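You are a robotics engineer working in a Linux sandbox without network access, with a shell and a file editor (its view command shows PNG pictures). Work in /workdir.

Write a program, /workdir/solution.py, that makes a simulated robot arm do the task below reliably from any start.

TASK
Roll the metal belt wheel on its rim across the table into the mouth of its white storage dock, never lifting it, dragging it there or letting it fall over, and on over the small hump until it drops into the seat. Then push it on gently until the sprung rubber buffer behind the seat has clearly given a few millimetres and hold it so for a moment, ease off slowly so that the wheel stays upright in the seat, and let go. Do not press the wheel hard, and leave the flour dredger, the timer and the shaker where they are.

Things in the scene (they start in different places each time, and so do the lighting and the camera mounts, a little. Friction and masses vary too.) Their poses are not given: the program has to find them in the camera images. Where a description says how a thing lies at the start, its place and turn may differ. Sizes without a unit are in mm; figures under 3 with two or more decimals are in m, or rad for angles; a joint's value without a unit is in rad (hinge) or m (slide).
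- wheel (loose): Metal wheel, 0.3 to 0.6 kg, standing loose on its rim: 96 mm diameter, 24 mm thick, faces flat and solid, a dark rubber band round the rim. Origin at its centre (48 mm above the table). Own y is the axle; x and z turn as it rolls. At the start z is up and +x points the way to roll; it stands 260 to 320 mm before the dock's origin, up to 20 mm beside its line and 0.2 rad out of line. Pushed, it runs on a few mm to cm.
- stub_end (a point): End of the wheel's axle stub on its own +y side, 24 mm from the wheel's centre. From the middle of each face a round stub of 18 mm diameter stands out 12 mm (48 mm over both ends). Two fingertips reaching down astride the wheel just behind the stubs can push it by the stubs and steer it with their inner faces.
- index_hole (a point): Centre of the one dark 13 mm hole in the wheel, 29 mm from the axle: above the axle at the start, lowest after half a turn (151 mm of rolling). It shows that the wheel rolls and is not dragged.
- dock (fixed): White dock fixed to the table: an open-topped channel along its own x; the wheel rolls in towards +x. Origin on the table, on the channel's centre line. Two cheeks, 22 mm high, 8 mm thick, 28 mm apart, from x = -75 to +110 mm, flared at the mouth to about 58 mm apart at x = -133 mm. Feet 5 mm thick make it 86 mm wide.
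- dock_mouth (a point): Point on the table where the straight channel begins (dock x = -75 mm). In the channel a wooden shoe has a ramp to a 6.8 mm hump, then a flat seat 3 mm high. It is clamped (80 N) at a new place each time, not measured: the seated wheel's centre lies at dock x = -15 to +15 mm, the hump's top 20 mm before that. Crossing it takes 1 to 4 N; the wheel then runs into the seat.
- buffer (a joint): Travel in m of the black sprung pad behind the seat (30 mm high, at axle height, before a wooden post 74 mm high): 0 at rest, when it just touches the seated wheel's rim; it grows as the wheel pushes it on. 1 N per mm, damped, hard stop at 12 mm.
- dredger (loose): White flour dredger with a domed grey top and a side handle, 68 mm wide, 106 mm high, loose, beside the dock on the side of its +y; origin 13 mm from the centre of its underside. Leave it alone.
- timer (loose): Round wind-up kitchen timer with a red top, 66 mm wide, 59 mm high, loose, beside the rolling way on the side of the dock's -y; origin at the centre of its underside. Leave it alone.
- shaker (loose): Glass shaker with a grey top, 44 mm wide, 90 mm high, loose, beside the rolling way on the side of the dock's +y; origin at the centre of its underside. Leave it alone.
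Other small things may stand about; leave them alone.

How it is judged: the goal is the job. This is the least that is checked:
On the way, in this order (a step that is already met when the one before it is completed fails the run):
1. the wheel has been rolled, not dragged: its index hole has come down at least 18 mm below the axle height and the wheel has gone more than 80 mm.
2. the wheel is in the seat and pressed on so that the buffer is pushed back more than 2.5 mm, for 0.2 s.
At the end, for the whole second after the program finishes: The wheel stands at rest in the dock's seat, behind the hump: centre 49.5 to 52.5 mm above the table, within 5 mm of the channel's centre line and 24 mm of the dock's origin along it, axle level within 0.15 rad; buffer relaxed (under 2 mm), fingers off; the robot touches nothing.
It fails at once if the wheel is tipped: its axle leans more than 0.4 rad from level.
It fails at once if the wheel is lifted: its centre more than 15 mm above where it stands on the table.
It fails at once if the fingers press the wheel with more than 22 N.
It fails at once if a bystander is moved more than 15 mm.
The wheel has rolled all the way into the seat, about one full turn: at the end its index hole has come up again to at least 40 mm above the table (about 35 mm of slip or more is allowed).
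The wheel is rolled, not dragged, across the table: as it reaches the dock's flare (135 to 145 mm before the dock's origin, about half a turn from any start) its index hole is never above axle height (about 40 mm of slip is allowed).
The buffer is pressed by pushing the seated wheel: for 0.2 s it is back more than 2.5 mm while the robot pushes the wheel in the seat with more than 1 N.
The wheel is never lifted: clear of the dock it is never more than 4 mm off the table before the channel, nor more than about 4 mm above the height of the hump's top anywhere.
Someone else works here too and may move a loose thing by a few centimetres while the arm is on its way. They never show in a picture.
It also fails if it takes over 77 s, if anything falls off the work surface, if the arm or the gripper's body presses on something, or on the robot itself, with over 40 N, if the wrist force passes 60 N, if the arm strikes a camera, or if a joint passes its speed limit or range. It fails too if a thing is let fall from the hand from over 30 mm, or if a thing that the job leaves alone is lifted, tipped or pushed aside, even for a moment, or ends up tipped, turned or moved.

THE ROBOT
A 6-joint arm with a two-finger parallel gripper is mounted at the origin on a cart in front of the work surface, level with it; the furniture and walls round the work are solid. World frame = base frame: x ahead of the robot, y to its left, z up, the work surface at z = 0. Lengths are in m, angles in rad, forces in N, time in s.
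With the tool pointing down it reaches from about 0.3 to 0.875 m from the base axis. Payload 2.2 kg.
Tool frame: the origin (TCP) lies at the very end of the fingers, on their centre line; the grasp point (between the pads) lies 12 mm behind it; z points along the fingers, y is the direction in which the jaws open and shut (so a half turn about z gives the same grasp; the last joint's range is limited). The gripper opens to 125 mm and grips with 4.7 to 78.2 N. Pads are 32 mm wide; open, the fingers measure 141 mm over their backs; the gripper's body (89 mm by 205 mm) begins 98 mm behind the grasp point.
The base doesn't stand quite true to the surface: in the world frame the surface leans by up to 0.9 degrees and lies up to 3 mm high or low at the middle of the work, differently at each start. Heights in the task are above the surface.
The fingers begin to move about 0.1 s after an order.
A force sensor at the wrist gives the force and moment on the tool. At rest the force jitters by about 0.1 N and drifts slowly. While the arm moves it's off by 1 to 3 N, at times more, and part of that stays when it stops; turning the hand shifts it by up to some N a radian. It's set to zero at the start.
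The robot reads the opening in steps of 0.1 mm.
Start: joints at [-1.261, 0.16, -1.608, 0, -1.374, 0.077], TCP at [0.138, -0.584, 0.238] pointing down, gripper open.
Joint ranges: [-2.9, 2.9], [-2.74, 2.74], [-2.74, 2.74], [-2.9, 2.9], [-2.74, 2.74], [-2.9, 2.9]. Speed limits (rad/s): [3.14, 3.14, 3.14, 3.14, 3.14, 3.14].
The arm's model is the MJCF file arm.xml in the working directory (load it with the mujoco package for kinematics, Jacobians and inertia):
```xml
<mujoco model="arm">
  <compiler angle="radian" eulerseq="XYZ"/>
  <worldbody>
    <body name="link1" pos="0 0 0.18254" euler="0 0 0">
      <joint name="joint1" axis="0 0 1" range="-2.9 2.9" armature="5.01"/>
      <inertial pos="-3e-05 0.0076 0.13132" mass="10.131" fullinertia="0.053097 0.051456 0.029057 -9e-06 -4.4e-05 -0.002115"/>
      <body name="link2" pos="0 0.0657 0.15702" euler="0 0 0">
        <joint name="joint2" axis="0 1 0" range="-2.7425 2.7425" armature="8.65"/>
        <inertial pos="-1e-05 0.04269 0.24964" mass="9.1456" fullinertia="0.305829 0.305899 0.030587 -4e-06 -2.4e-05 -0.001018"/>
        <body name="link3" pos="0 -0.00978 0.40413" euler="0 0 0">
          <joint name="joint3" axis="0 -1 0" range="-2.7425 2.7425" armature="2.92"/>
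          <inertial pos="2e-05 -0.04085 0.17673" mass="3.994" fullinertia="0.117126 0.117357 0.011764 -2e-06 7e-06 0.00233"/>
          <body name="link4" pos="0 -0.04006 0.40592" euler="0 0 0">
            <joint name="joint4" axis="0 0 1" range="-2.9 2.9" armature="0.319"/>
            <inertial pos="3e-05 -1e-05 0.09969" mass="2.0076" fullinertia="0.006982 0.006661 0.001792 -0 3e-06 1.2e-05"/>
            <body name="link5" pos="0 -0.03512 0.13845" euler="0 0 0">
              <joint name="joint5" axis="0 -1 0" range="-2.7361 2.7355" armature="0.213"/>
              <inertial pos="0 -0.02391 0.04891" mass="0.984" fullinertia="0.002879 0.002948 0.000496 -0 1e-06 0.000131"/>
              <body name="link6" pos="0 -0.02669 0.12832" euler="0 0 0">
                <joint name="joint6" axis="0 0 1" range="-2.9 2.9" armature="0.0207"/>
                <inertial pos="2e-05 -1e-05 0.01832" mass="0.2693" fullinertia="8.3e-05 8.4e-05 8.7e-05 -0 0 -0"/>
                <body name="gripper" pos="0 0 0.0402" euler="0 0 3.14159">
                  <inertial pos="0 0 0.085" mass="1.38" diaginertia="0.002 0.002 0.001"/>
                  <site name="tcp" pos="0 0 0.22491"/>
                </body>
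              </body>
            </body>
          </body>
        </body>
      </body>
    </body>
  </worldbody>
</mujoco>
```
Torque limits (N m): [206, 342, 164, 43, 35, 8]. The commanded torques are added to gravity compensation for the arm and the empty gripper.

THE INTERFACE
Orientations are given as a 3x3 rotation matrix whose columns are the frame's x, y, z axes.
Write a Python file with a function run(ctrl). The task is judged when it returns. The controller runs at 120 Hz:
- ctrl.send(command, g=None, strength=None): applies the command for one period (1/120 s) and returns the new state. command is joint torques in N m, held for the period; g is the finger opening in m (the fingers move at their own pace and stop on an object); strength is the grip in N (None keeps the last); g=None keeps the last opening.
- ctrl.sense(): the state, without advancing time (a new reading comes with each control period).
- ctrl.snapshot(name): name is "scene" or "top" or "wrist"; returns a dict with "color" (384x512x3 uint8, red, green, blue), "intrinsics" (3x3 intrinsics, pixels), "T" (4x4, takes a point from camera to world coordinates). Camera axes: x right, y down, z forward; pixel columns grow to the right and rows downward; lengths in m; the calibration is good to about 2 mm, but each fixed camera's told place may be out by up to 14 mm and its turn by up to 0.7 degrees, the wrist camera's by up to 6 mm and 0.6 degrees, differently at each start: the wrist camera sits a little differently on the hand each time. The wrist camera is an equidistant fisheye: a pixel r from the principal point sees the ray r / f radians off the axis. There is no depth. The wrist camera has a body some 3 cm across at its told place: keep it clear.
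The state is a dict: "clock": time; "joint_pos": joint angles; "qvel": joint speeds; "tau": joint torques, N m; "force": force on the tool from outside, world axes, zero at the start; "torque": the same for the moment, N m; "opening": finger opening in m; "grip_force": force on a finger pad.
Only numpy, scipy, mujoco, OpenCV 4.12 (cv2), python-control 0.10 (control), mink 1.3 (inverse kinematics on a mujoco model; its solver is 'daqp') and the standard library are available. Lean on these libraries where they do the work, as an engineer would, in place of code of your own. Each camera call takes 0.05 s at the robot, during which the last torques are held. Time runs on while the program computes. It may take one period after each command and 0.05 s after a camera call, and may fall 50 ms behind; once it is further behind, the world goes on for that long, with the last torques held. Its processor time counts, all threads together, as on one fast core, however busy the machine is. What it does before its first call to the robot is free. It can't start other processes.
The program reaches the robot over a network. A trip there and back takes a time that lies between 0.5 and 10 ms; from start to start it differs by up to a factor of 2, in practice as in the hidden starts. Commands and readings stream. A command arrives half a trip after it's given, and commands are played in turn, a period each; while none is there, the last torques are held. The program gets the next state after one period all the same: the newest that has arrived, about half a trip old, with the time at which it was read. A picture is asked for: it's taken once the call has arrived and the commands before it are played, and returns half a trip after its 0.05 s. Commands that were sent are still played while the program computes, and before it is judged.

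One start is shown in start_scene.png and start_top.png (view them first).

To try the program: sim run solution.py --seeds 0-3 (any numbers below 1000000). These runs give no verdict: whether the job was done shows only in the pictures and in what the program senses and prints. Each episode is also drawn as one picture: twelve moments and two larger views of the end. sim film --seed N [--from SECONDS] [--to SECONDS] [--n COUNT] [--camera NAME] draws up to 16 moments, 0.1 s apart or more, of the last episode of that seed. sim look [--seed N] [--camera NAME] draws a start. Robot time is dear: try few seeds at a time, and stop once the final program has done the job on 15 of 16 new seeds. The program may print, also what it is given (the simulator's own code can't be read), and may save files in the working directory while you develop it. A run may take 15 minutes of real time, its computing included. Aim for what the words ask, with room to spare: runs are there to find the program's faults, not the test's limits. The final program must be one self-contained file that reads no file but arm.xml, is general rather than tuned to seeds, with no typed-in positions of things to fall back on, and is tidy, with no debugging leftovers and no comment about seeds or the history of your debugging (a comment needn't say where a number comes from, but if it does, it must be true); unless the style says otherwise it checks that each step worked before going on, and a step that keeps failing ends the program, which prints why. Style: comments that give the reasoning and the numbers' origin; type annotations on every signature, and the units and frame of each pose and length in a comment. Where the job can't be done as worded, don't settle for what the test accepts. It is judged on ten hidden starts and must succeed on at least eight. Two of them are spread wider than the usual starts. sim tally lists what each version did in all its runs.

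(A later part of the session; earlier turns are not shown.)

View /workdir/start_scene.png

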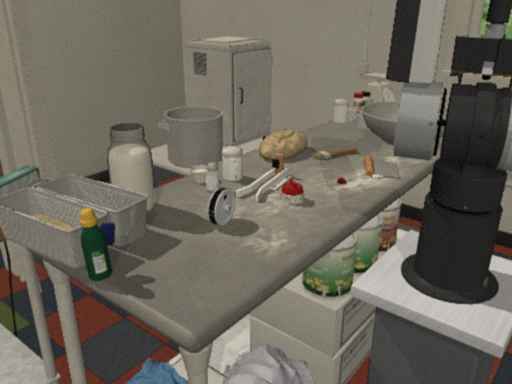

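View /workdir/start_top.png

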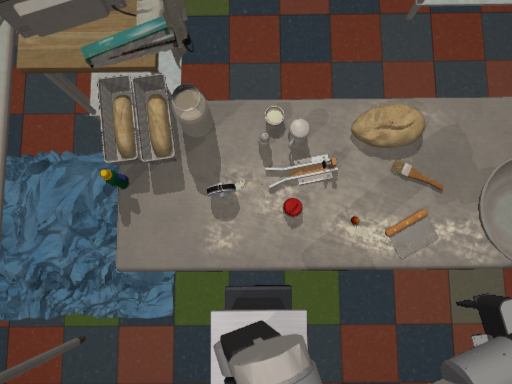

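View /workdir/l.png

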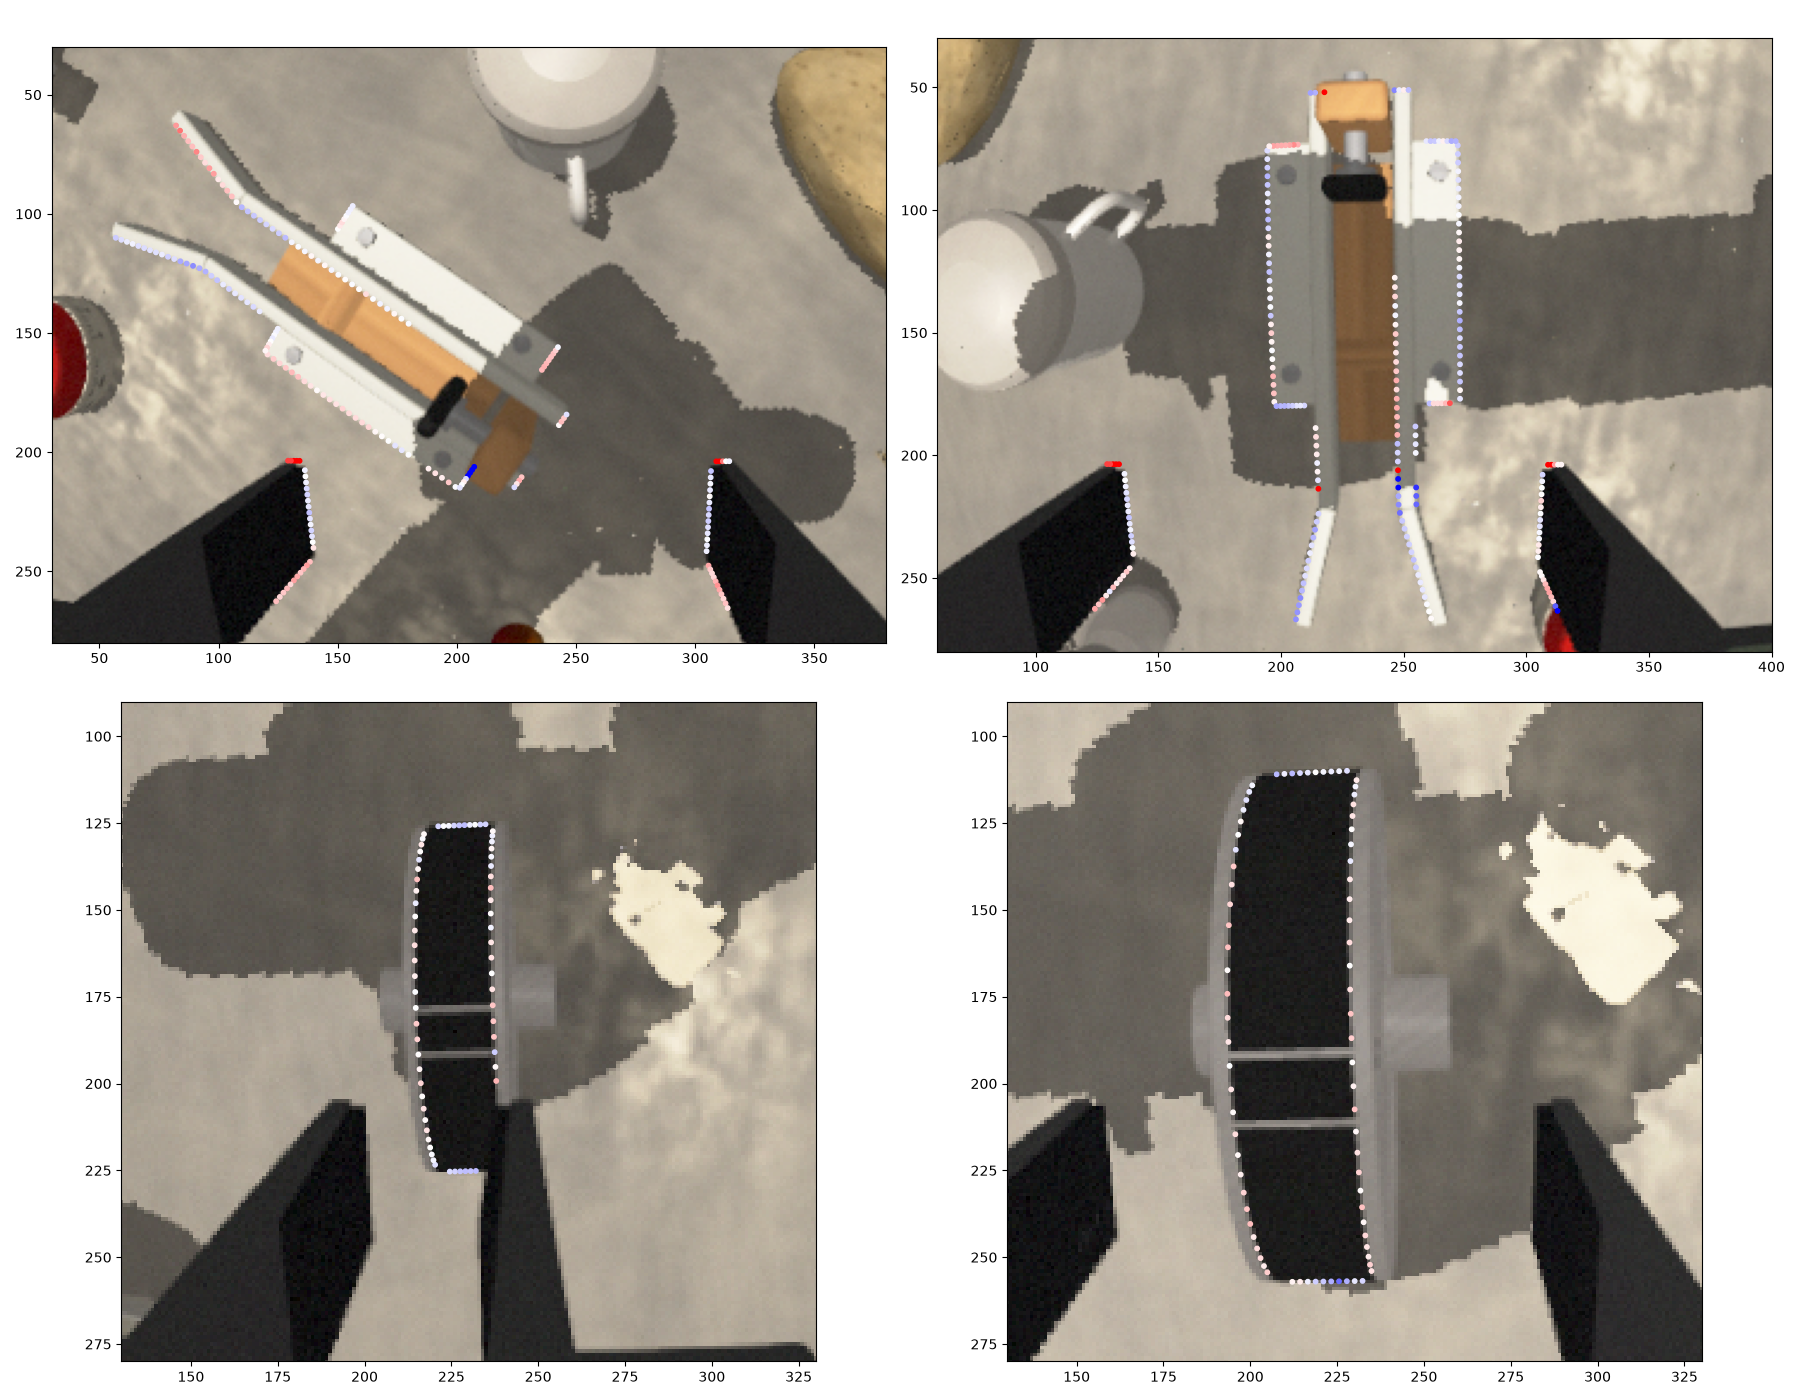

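```bash
cd /workdir; python - <<'E'
s=open('solution.py').read()
s=s.replace("from scipy.spatial.transform import Rotation\n","")
s=s.replace('''    out = np.eye(4)
    out[:3, :3] = Rotation.from_euler("xyz", [roll, pitch, yaw]).as_matrix()
''','''    out, quaternion, matrix = np.eye(4), np.empty(4), np.empty(9)
    mujoco.mju_euler2Quat(quaternion, [roll, pitch, yaw], "XYZ")
    mujoco.mju_quat2Mat(matrix, quaternion)
    out[:3, :3] = matrix.reshape(3, 3)
''')
open('solution.py','w').write(s)
E
cat > dev/wrap.txt <<'E'

import pickle as _pk, time as _tm
_run=run
class _Rec:
    def __init__(s,c): s.c=c; s.log=[]; s.pics=[]; s.arm=None; s.ev=[]
    def sense(s): return s.c.sense()
    def snapshot(s,n): return s.c.snapshot(n)
    def send(s,t,g=None,strength=None):
        r=s.c.send(t,g=g,strength=strength); a=s.arm
        if a is not None and hasattr(a,'place'):
            s.log.append(np.r_[r['clock'],a.reference.q,r['joint_pos'],r['qvel'],t,r['force'],r['opening'],a.place,r['torque'],r['grip_force']])
        return r
def run(ctrl):
    global fit_wheel, calibrate
    R=_Rec(ctrl); oi=Arm.__init__; op=Arm.photograph; ow=fit_wheel; oc=calibrate
    def init(self,c): R.arm=self; oi(self,c)
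    def ph(self,*a,**k):
        p=op(self,*a,**k); R.pics.append(dict(vars(p),t=self.state['clock'],frame=self.world_from_frame,mc=self.mount_correction)); return p
    def fw(p,d,g,*a):
        t=_tm.process_time(); R.pics[-1]['guess']=g.copy(); w=ow(p,d,g,*a); R.pics[-1].update(wheel=w.copy(),hand=R.arm.place_of(p.world_from_tool),cpu=_tm.process_time()-t); return w
    Arm.__init__=init; Arm.photograph=ph; fit_wheel=fw
    try: _run(R)
    finally:
        Arm.__init__=oi; Arm.photograph=op; fit_wheel=ow
        D=R.arm.world_from_frame; name='data/r_%d.pkl'%(_tm.time()*10%1e7); print(name)
        _pk.dump((np.array(R.log),R.pics,D),open(name,'wb'))
E
cat > dev/go.sh <<'E'
cd /workdir; cat solution.py dev/wrap.txt > dev/rec.py; sim run dev/rec.py --seeds $1 | tee dev/last.txt
python - <<'P'
import re,os
seed=None
for l in open('/workdir/dev/last.txt'):
    m=re.match(r'seed (\d+):',l)
    if m: seed=m[1]
    m=re.search(r'data/r_\d+.pkl',l)
    if m: os.rename('/workdir/'+m[0],f'/workdir/data/s{seed}.pkl')
P
E
cat > dev/plot.py <<'E'
import sys; sys.path.insert(0,'.')
import pickle,numpy as np,mujoco,solution as S
import matplotlib; matplotlib.use('Agg'); import matplotlib.pyplot as plt
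m=mujoco.MjModel.from_xml_path('arm.xml'); d=mujoco.MjData(m)
seeds=sys.argv[1:]
f,A=plt.subplots(6,len(seeds),figsize=(19,14),squeeze=False)
for a,s in zip(A.T,seeds):
    L,P,D=pickle.load(open(f'data/s{s}.pkl','rb')); Di=np.linalg.inv(D)
    def pl(q):
        d.qpos[:]=q; mujoco.mj_kinematics(m,d);H=np.eye(4);H[:3,:3]=d.site_xmat[0].reshape(3,3);H[:3,3]=d.site_xpos[0];H=Di@H@S.pose(x=.025);return np.r_[H[:3,3],S.yaw_of(H)]
    W=[p for p in P if 'wheel' in p]; t0=W[0]['t']; L=L[L[:,0]>t0]; t=L[:,0]
    X=np.array([pl(q) for q in L[:,7:13]]);R=np.array([pl(q) for q in L[:,1:7]])
    tw=np.array([p['t'] for p in W]);w=np.array([p['wheel'] for p in W]);h=np.array([p['hand'] for p in W])
    print(s,'cpu',np.max([p['cpu'] for p in W[5:]]),'gaps',np.percentile(np.diff(tw),[10,50,90]))
    a[0].plot(tw,(w[:,0]-h[:,0])*1e3,'.-',label='ahead');a[0].plot(tw,(w[:,2]-.048)*1e3,'.-',label='z');a[0].plot(tw,w[:,0]*1e2/2,label='x/20');a[0].set_ylim(-16,20);a[0].set_title(s)
    a[1].plot(t,X[:,1]*1e3,label='hand y');a[1].plot(tw,w[:,1]*1e3,'.',label='wheel y')
    a[2].plot(t,X[:,3],label='hand yaw');a[2].plot(tw,w[:,4],'.',label='yaw');a[2].plot(tw,w[:,3],'.',label='lean')
    F=L[:,25:28]@D[:3,:3]; k=np.ones(8)/8
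    for i in range(3): a[3].plot(t,np.convolve(F[:,i],k,'same'),label='F'+'xyz'[i])
    for i in range(4): a[4].plot(t,(X-R)[:,i]*(1e3 if i<3 else 100),label='e'+'xyzw'[i])
    a[4].set_ylim(-2,2)
    a[5].plot(tw,((w[:,1]-h[:,1])*np.cos(h[:,3])-(w[:,0]-h[:,0])*np.sin(h[:,3]))*1e3,'.-',label='beside');a[5].plot(tw,(w[:,4]-h[:,3])*41,'.-',label='rel yaw*41');a[5].set_ylim(-3,3)
    for x in a: x.legend(loc='upper left',fontsize=7);x.grid();x.set_xlim(t0,t[-1])
plt.tight_layout();plt.savefig('l.png')
E
python dev/vis0.py | tail -2; bash dev/go.sh 0; python dev/plot.py 0
```

View /workdir/l.png

```text
  [-0.265   0.006   0.0537 -0.0076  0.0164] [1.]
[-0.2622  0.0086  0.048   0.      0.02  ] [-0.265   0.006   0.0537 -0.0076  0.0164] 0.07604694366455078 0.05066180229187012
seed 0: ran (57.78 s, 0.23 s of it while the program computed)
  peaks (forces smoothed over 0.04 s; joint_speed as a share of its limit): {'wrist_N': 13.93, 'joint_speed': 0.82}
  printed:
    dock at [ 0.5799 -0.19   -0.0042] m, yaw -1.766 rad; seat at 11.3 mm
    astride the wheel at [-265.1    3.8] mm, 0.019 rad out of line
    seated at [10.4 -0.3 54. ] mm
    pressed 3.6 mm with 6.6 N
    pressing the buffer, try 1: the buffer did not clearly give
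    pressed 3.5 mm with 6.5 N
    pressing the buffer, try 2: the buffer did not clearly give
    pressed 3.3 mm with 6.6 N
    pressing the buffer, try 3: the buffer did not clearly give
    stopped: pressing the buffer failed 3 times
    data/r_2172353.pkl
seed 0 drawn, picture: /workdir/pics/film_3_0.png
1 run
0 cpu 0.09770495000000068 gaps [0.2166 0.2167 0.9375]
```

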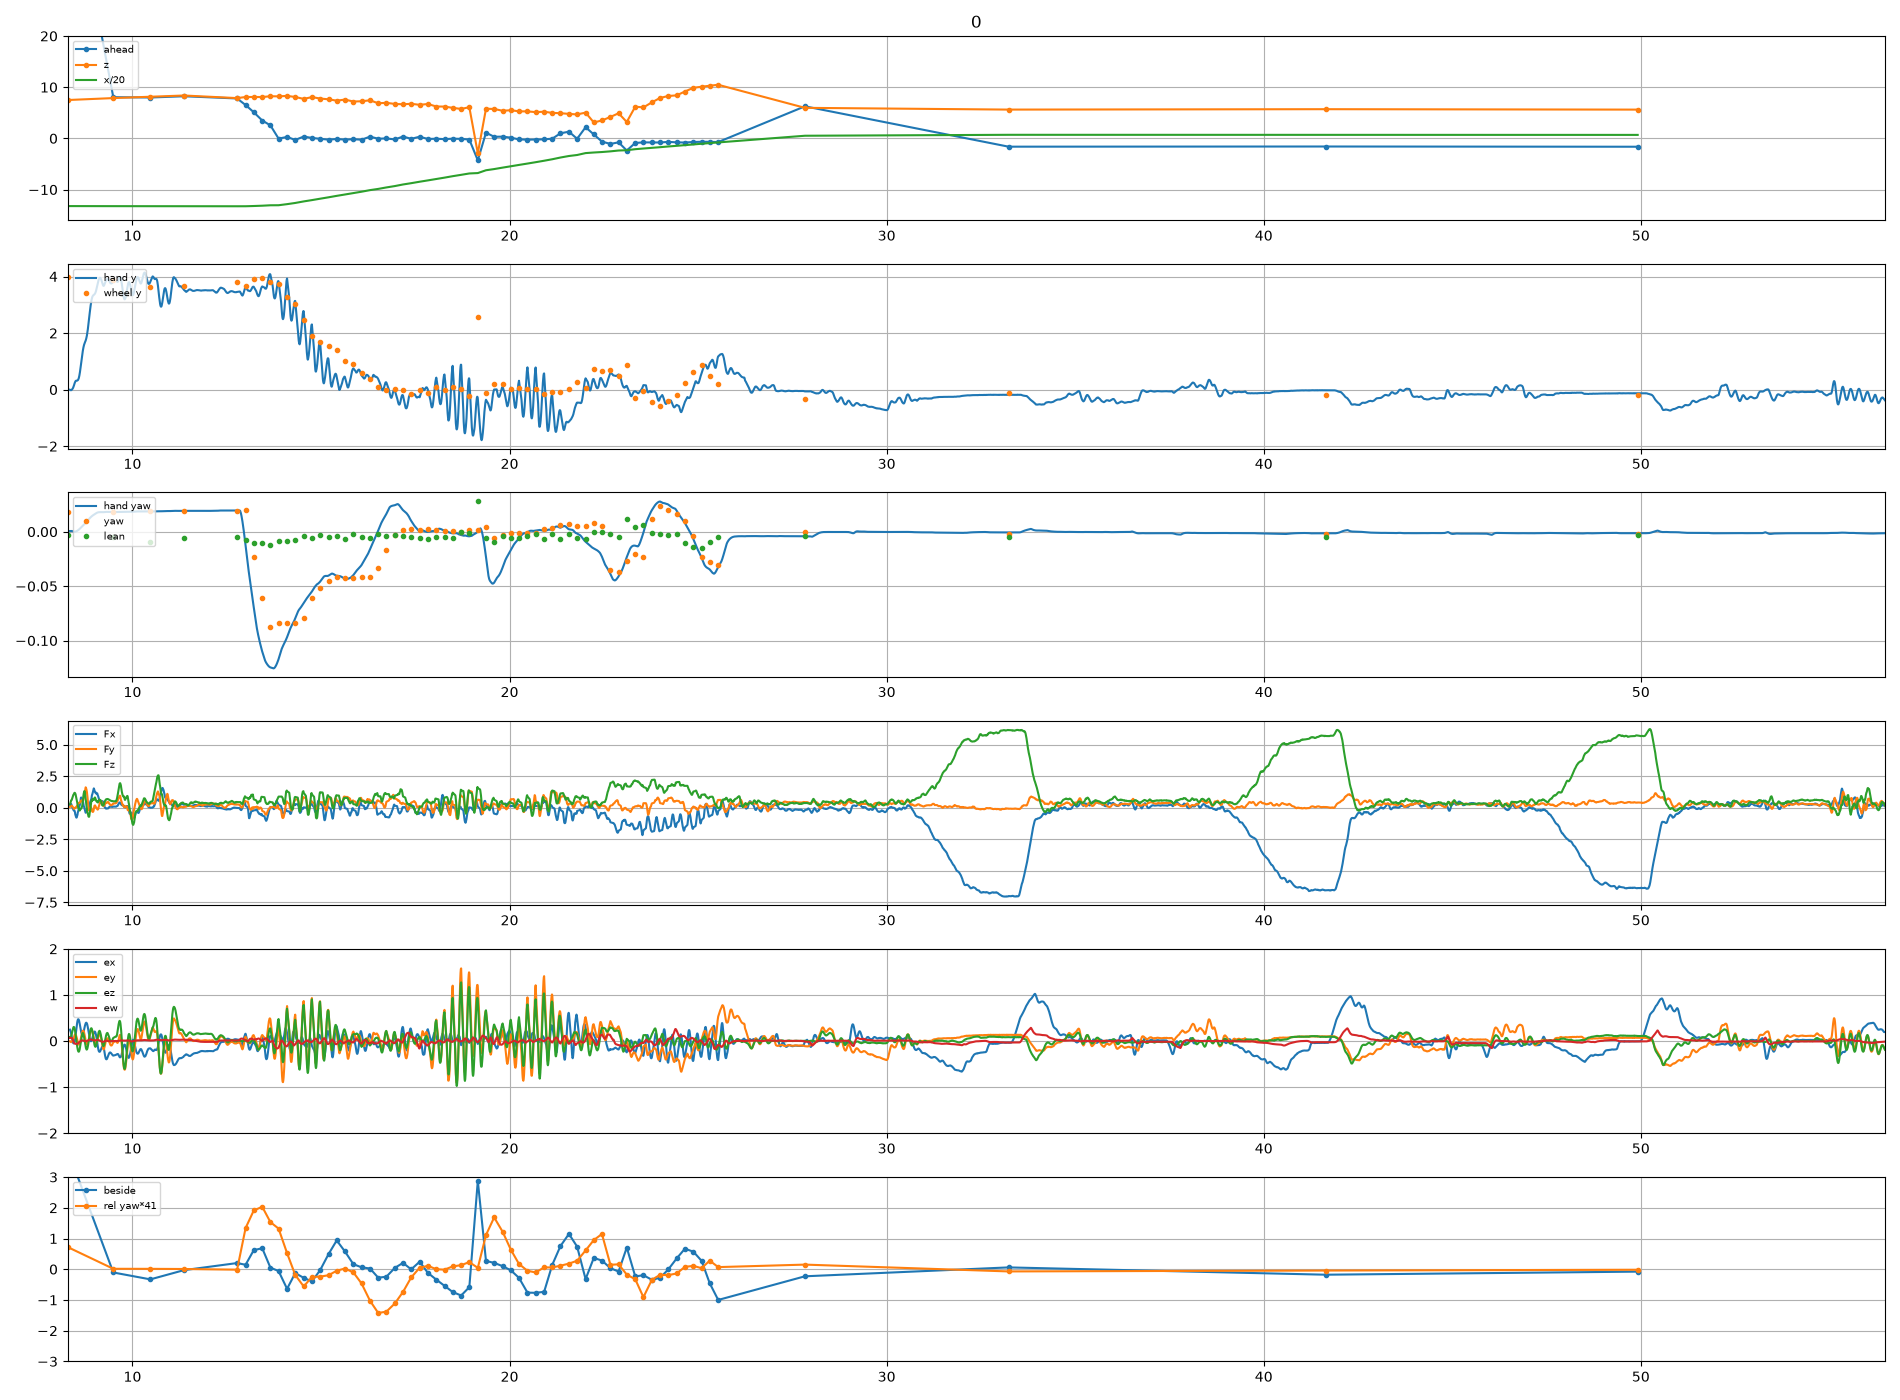

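```bash
cd /workdir; cat > dev/a1.py <<'E'
import sys; sys.path.insert(0,'.')
import pickle,numpy as np,mujoco,solution as S
import matplotlib; matplotlib.use('Agg'); import matplotlib.pyplot as plt
L,P,D=pickle.load(open('data/s0.pkl','rb'))
print(np.round([p['cpu'] for p in P if 'cpu' in p],3))
f,a=plt.subplots(3,4,figsize=(20,14))
k=(L[:,0]>17.8)&(L[:,0]<19.2);t=L[k,0]
for j,x in zip([0,1,2,4],a[0]): x.plot(t,(L[k,7+j]-L[k,1+j])*1e3,'.-');x.plot(t,L[k,13+j]*100,'.-');x.plot(t[1:],np.diff(L[k,1+j])/np.diff(t)*100,'k');x.plot(t,L[k,19+j],'.-');x.grid()
k=(L[:,0]>9.5)&(L[:,0]<11.3);t=L[k,0]
for j,x in zip([1,2],a[1]): x.plot(t,(L[k,7+j]-L[k,1+j])*1e3,'.-');x.plot(t,L[k,13+j]*100,'.-');x.plot(t[1:],np.diff(L[k,1+j])/np.diff(t)*100,'k');x.plot(t,L[k,19+j],'.-');x.grid()
k=(L[:,0]>28)&(L[:,0]<44); F=L[:,25:28]@D[:3,:3]; a[1,2].plot(L[k,29]*1e3,-F[k,0]);a[1,2].grid()
a[1,3].plot(L[:,0],L[:,13:19])
W=[p for p in P if 'wheel' in p]
for tt,x in zip([19.15,23.1,27.8,33.2],a[2]):
    p=min(W,key=lambda p:abs(p['t']-tt)); pic=S.Picture(*[p[k] for k in ['color','intrinsics','fisheye','world_from_camera','world_from_tool','opening']])
    x.imshow((p['color']/255)**.7);T=np.linalg.inv(pic.world_from_camera)@D@S.wheel_pose(p['wheel']);m=S.match_visible(pic,T,S.wheel_outline,3,.35)
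    x.scatter(*pic.project(S.transform(T,m.points)).T,c=m.misses(T),cmap='bwr',vmin=-1,vmax=1,s=8);x.axis([150,300,290,70])
plt.tight_layout();plt.savefig('l.png')
E
python dev/a1.py
```

View /workdir/l.png

View /workdir/pics/film_3_0.png

```text
[0.051 0.042 0.044 0.043 0.049 0.036 0.039 0.047 0.035 0.05  0.052 0.036
 0.035 0.036 0.063 0.039 0.087 0.057 0.04  0.079 0.046 0.098 0.05  0.058
 0.066 0.078 0.047 0.032 0.031 0.036 0.033 0.035 0.028 0.055 0.024 0.047
 0.027 0.034 0.031 0.035 0.028 0.028 0.033 0.048 0.031 0.036 0.042 0.039
 0.032 0.049 0.028 0.036 0.025 0.036 0.032 0.036 0.032 0.032 0.028 0.028
 0.044 0.032 0.037 0.04  0.024 0.032 0.026]
```

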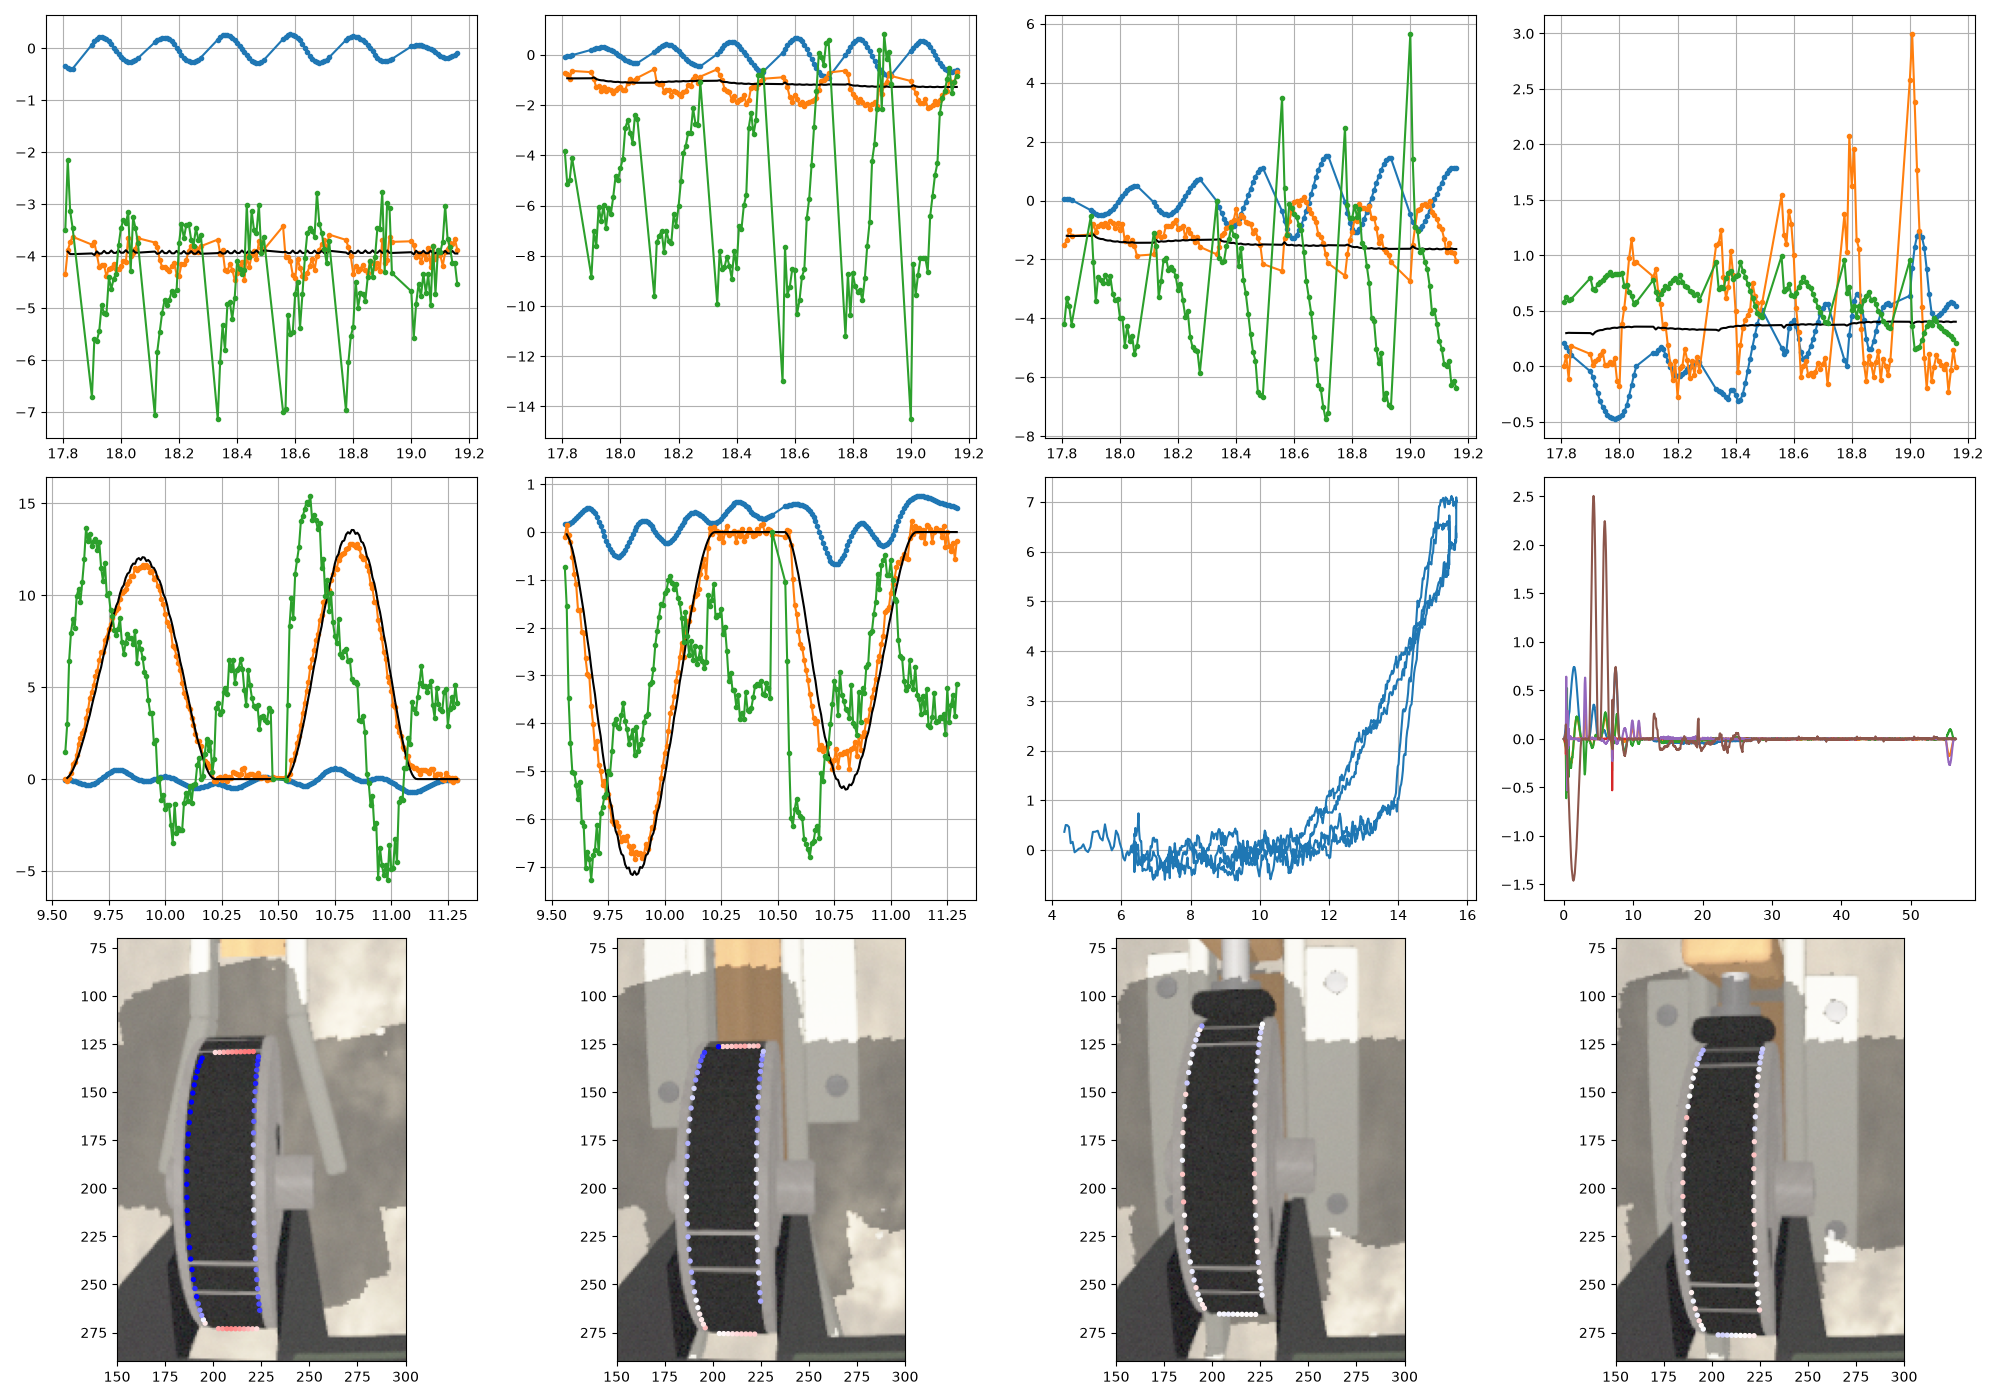

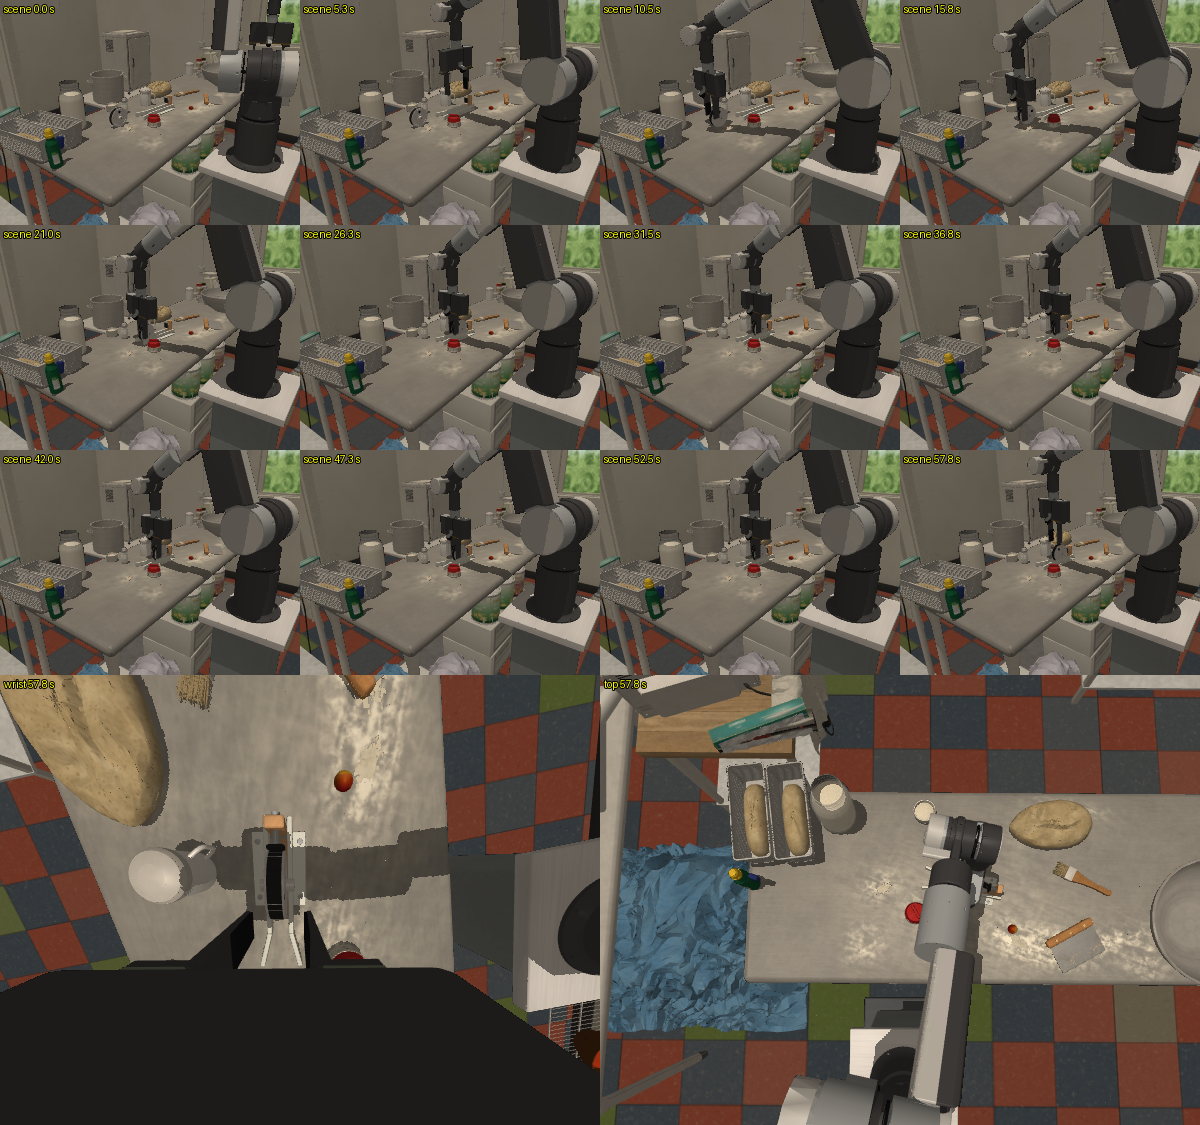

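```bash
cd /workdir; cat > dev/flex.py <<'E'
import pickle,numpy as np,mujoco
from scipy.signal import savgol_filter as sg
np.set_printoptions(precision=3,suppress=True,linewidth=150)
m=mujoco.MjModel.from_xml_path('arm.xml'); B=m.dof_armature.copy(); m.dof_armature[:]=0; d=mujoco.MjData(m)
X=[];Y=[];Z=[]
for L in [pickle.load(open('data/p1.pkl','rb'))[0],pickle.load(open('data/s0.pkl','rb'))[0][:1250]]:
  for S in np.split(L,np.where(np.diff(L[:,0])>.01)[0]+1):
    if len(S)<60: continue
    q=S[:,7:13];w=S[:,13:19];h=1/120
    v=sg(q,7,4,deriv=1,delta=h,axis=0);a=sg(q,7,4,deriv=2,delta=h,axis=0);T=[]
    for i in range(len(S)):
        d.qpos[:]=q[i];d.qvel[:]=v[i];d.qacc[:]=a[i];mujoco.mj_inverse(m,d);T.append(d.qfrc_inverse.copy())
    th=np.cumsum(w,0)*h-w*h/2
    bp=lambda x:(sg(x,7,2,axis=0)-sg(x,51,2,axis=0))[15:-15]
    X.append(bp(th-q));Y.append(bp(np.array(T)));Z.append(bp(w-v))
X,Y,Z=map(np.vstack,(X,Y,Z))
for j in range(6):
    A=np.c_[X[:,j],Z[:,j]];x=np.linalg.lstsq(A,Y[:,j],rcond=None)[0];print(j,x,np.std(Y[:,j]-A@x)/np.std(Y[:,j]),np.std(Y[:,j])/np.std(X[:,j]))
E
python dev/flex.py
```

```text
0 [3636.396   37.783] 0.04257045050003836 3819.396832144088
1 [6133.983   65.005] 0.029715408388038298 6514.97014912634
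2 [2939.758   25.724] 0.02657152521501821 3078.8079520991955
3 [801.299   4.574] 0.08375009062340596 825.5366702164597
4 [624.555   3.581] 0.059788385633183026 639.1409171315123
5 [17.682  0.097] 0.7214147296142035 25.65767556523947
```

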